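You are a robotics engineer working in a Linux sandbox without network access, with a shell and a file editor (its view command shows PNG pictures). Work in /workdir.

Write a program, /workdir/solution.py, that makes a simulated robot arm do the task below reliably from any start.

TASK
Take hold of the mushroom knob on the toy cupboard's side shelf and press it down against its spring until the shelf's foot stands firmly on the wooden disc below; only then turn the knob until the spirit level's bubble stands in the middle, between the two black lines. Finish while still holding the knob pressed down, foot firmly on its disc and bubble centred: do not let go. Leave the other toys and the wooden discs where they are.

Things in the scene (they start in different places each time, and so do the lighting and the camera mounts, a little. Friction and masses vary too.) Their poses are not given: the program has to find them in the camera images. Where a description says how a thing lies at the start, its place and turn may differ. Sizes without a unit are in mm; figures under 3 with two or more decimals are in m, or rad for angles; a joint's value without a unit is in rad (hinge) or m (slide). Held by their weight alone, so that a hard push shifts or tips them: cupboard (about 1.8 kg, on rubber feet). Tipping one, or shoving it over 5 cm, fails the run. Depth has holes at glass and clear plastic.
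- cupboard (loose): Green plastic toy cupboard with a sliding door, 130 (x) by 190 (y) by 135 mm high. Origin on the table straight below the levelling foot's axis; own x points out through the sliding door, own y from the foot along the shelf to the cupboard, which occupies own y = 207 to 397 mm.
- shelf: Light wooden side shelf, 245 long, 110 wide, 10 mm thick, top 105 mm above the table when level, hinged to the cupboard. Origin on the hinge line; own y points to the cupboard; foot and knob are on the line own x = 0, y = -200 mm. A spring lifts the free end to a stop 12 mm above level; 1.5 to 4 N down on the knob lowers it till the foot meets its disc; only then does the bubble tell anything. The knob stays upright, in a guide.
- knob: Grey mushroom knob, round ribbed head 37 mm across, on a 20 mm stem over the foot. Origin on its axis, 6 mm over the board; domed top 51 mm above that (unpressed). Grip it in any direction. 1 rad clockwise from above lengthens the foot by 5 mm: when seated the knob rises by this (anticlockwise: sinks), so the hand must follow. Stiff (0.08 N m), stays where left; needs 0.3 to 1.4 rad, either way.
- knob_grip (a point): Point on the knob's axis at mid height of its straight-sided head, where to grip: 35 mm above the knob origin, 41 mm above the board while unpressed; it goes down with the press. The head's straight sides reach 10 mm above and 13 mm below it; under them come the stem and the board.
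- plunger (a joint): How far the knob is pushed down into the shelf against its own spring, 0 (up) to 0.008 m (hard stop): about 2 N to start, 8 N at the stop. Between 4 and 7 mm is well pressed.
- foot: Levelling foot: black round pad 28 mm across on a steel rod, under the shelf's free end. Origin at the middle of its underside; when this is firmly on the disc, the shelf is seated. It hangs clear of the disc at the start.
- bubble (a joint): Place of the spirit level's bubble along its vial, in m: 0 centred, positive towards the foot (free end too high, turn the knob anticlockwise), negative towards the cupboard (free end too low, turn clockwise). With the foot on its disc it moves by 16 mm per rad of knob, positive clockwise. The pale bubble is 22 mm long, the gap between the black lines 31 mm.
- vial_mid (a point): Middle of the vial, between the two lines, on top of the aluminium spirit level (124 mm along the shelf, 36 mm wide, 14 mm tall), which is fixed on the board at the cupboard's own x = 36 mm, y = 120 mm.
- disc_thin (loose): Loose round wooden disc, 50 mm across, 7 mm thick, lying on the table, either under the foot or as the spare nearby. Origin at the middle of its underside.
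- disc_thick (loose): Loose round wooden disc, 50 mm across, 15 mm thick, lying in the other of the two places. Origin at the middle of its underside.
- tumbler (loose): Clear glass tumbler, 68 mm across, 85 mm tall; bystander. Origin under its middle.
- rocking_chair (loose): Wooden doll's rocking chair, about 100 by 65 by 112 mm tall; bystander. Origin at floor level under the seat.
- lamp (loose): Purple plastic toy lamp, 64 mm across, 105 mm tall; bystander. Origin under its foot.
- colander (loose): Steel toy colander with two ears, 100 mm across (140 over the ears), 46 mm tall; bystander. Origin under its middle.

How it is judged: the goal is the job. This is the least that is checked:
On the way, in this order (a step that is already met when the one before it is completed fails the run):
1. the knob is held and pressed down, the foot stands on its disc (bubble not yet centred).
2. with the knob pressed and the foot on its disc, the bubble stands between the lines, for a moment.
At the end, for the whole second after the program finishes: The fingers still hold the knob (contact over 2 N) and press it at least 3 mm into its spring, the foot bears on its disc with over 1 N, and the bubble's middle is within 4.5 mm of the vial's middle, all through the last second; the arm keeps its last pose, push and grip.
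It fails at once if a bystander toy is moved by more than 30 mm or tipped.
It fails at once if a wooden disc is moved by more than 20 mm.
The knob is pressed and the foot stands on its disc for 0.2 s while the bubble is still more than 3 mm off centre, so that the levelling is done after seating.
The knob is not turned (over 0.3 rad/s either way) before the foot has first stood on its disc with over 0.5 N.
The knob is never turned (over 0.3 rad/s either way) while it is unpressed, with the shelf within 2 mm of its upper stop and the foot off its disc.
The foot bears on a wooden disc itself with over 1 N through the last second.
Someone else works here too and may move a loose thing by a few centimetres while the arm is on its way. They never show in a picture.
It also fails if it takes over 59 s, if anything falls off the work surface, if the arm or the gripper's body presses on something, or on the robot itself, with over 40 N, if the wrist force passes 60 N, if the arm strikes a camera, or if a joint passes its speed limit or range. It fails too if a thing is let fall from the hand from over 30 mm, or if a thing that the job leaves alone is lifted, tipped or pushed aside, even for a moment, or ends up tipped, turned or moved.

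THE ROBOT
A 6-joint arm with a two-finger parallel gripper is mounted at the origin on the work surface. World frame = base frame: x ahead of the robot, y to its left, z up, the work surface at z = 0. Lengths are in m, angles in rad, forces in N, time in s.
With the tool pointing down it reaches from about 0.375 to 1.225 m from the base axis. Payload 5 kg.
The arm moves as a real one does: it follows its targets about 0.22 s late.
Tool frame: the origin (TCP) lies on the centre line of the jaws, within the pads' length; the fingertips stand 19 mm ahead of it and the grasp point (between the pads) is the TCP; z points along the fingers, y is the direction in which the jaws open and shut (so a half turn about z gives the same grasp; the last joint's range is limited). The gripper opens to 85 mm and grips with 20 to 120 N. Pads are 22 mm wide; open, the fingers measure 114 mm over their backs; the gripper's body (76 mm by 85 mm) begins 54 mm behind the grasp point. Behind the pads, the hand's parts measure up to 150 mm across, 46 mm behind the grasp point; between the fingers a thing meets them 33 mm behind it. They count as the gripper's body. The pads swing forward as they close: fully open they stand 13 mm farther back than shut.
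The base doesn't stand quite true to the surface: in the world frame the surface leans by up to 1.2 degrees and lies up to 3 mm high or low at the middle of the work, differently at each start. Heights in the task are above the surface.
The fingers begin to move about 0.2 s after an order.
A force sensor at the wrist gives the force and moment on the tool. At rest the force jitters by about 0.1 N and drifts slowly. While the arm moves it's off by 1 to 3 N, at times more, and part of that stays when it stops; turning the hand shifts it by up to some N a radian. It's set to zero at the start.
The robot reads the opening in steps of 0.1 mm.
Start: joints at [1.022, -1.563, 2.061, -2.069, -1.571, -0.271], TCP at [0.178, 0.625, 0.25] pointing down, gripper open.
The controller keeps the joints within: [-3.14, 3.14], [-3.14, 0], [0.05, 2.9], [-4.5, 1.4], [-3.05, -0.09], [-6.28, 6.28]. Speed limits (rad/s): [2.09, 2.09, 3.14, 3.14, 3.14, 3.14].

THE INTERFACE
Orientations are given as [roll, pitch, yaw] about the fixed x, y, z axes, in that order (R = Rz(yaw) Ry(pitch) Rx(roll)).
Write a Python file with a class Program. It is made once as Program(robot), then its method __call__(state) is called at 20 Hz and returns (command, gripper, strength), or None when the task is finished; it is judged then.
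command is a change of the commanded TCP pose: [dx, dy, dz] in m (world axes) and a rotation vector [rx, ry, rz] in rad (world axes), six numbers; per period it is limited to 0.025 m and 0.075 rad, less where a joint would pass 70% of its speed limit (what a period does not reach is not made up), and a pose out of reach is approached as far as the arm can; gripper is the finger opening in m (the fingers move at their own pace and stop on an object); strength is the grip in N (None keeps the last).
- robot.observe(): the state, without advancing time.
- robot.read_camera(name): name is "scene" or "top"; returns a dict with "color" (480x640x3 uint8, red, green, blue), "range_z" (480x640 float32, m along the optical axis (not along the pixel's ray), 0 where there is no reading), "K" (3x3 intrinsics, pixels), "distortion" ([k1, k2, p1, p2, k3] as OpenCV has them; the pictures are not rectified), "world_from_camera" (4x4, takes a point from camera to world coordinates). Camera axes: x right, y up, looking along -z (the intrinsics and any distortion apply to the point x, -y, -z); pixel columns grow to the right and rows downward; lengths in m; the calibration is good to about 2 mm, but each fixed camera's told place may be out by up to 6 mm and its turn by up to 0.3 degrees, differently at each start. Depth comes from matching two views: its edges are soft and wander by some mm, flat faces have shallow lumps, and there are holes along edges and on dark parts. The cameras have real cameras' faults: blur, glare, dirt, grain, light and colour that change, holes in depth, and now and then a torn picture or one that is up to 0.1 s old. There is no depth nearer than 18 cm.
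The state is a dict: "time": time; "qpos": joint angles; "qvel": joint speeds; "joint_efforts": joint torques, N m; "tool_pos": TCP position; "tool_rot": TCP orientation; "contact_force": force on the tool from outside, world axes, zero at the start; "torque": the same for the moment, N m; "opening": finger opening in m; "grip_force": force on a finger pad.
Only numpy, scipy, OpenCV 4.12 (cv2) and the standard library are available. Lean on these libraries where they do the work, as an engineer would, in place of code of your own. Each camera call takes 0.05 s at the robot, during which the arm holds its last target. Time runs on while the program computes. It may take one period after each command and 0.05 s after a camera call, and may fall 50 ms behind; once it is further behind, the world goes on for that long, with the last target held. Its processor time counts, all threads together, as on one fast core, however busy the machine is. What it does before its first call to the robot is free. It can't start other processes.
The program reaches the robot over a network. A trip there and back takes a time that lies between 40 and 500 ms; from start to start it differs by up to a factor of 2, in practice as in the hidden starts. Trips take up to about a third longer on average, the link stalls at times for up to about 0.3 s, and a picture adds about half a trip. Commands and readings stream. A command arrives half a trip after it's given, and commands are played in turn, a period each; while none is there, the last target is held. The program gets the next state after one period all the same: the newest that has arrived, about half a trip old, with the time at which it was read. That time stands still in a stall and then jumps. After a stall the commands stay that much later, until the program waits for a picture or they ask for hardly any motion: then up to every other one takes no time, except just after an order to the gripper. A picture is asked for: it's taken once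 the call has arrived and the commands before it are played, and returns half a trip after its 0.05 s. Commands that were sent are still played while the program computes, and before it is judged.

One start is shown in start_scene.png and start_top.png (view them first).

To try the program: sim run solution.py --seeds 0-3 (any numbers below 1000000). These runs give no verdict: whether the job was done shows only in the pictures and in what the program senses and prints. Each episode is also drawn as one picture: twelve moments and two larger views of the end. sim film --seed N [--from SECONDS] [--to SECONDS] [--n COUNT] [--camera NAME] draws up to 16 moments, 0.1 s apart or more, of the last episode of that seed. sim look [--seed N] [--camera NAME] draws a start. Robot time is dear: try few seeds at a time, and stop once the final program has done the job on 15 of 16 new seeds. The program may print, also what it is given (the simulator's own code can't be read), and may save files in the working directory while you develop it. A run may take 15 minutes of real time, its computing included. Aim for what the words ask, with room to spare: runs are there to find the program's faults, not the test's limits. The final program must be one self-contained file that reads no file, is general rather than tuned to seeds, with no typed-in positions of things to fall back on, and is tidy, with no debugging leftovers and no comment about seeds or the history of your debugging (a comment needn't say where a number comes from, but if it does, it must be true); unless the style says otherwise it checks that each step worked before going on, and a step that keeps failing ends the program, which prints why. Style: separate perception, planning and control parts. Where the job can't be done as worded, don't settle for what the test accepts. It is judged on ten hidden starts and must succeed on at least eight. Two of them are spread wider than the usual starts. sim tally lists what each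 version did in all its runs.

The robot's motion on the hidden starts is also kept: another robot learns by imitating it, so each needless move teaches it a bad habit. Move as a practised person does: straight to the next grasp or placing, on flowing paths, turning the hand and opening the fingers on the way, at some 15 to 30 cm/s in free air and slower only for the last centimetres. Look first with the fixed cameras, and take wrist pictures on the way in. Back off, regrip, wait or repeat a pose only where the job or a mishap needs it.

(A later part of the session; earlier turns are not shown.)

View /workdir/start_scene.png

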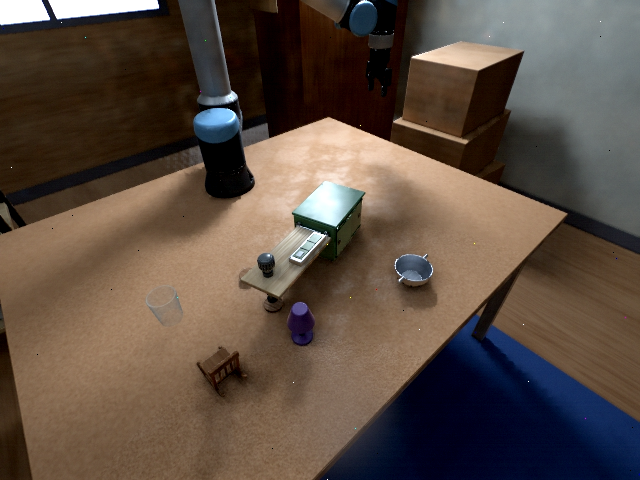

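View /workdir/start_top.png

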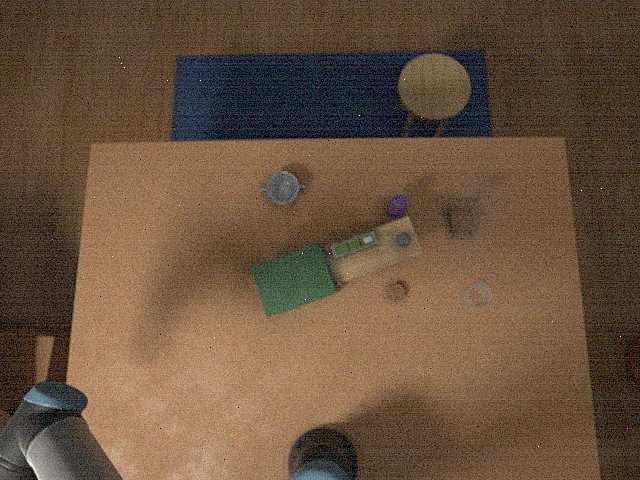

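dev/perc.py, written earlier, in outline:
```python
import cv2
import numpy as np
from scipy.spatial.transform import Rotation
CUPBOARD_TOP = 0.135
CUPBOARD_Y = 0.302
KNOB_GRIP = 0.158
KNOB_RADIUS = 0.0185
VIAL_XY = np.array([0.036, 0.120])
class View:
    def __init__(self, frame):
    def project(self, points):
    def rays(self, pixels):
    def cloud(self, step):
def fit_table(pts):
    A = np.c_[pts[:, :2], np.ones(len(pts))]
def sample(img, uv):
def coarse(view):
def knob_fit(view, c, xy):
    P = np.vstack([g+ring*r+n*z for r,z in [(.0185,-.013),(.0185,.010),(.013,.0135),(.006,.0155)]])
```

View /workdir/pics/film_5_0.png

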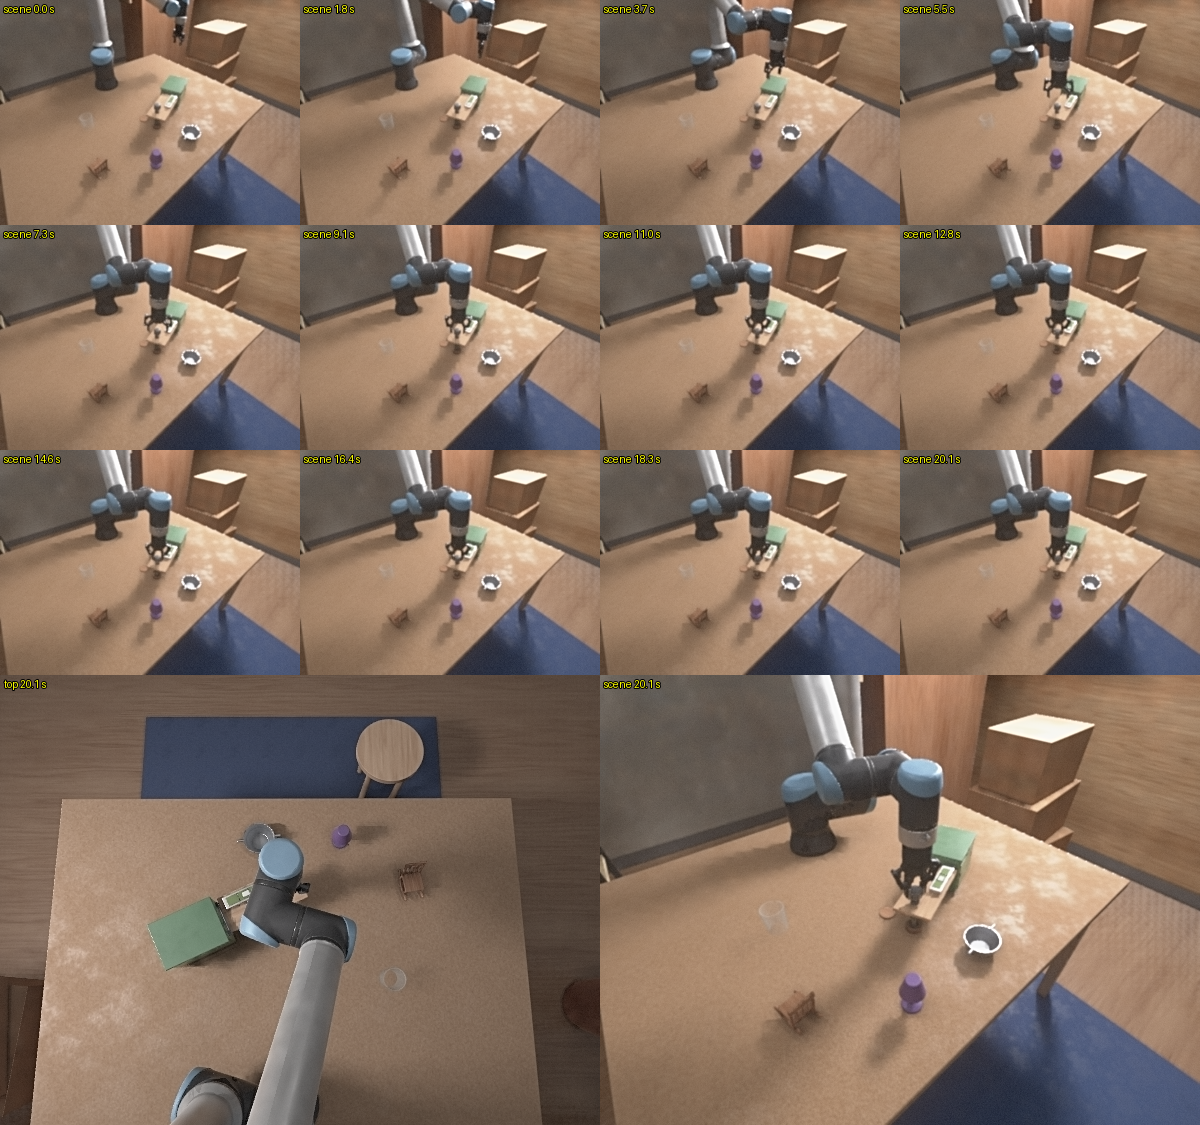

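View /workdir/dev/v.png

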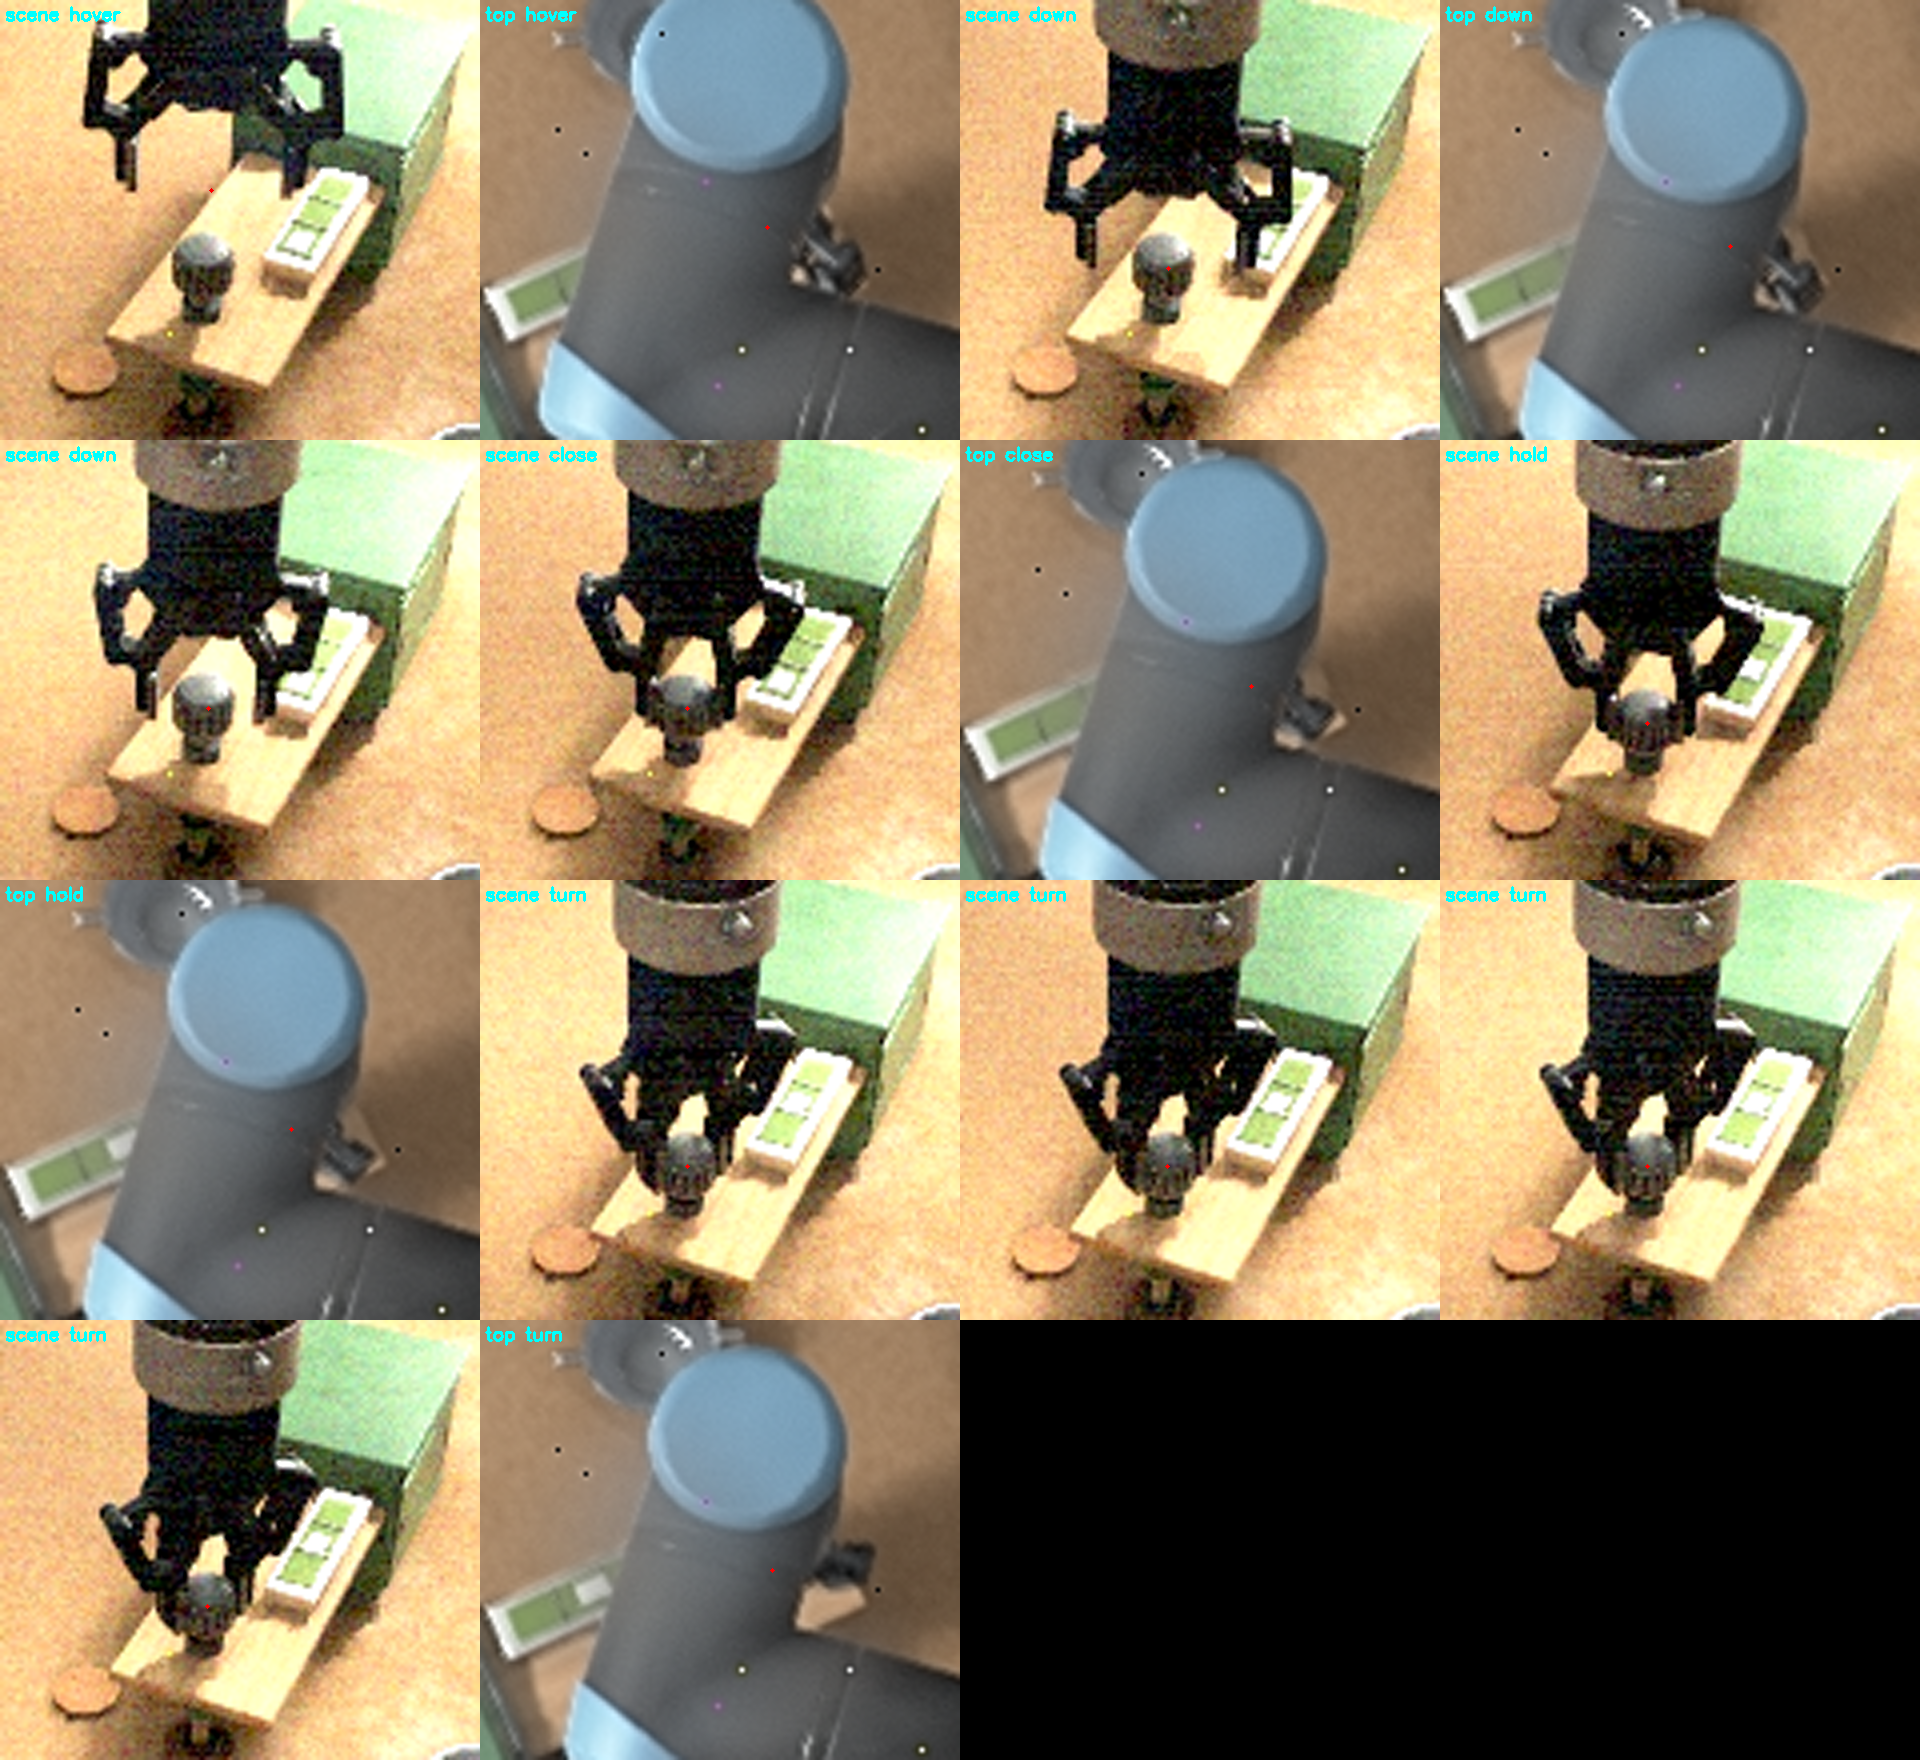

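```bash
cd /workdir; cat > dev/v4.py <<'E'
from perc import *
import pickle,sys,glob
def ortho(v,c,k,ydir,z):
    xd=np.array([ydir[1],-ydir[0]])
    Y,X=np.meshgrid(np.arange(.045,.195,.00025),np.arange(.006,.066,.00025))
    xy=k+X[...,None]*xd+Y[...,None]*ydir
    P=np.dstack([xy,xy@c[:2]+c[2]+z+(0.2-Y)*0.06])
    im=cv2.remap(v.rgb,v.project(P).astype(np.float32),None,cv2.INTER_CUBIC).clip(0,255).astype(np.uint8)[...,::-1].copy()
    for y in range(50,195,10): cv2.line(im,((y-45)*4,0),((y-45)*4,20 if y==120 else 8),(255,0,0))
    cv2.line(im,(0,120),(20,120),(255,0,0))
    return im
rows=[]
for p in sorted(glob.glob('data/p*.pkl')):
    row=[]
    for f in pickle.load(open(p,'rb'))[:2]:
        v=View(f); c,mid,k,hc,hk=coarse(v); g,sc,o=knob_fit(v,c,k); d=mid-g[:2]; d/=np.linalg.norm(d)
        row.append(ortho(v,c,g[:2]+c[:2]*.04,d,.119))
    rows.append(np.hstack(row))
fr,log=pickle.load(open('data/q4091.pkl','rb'))
for tag in('hold','turn'):
  row=[]
  for f0 in fr[:2]:
    v=View(f0); c,mid,k,hc,hk=coarse(v); g,sc,o=knob_fit(v,c,k); d=mid-g[:2]; d/=np.linalg.norm(d)
    row.append(ortho(View([f for f in fr if f['tag']==tag and f['name']==f0['name']][-1]),c,g[:2]+c[:2]*.04,d,.115))
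  rows.append(np.hstack(row))
cv2.imwrite('dev/v.png',np.vstack(rows))
E
python3 dev/v4.py; for s in 10 11 12 13 14 15 16 17 18 19 20 21; do sim look --seed $s --camera scene; done; ls pics
```

View /workdir/dev/v.png

```text
picture: /workdir/pics/look_1.png
picture: /workdir/pics/look_2.png
picture: /workdir/pics/look_3.png
picture: /workdir/pics/look_4.png
picture: /workdir/pics/look_5.png
picture: /workdir/pics/look_6.png
picture: /workdir/pics/look_7.png
picture: /workdir/pics/look_8.png
picture: /workdir/pics/look_9.png
picture: /workdir/pics/look_10.png
picture: /workdir/pics/look_11.png
picture: /workdir/pics/look_12.png
film_5_0.png
look_1.png
look_10.png
look_11.png
look_12.png
look_2.png
look_3.png
look_4.png
look_5.png
look_6.png
look_7.png
look_8.png
look_9.png
```

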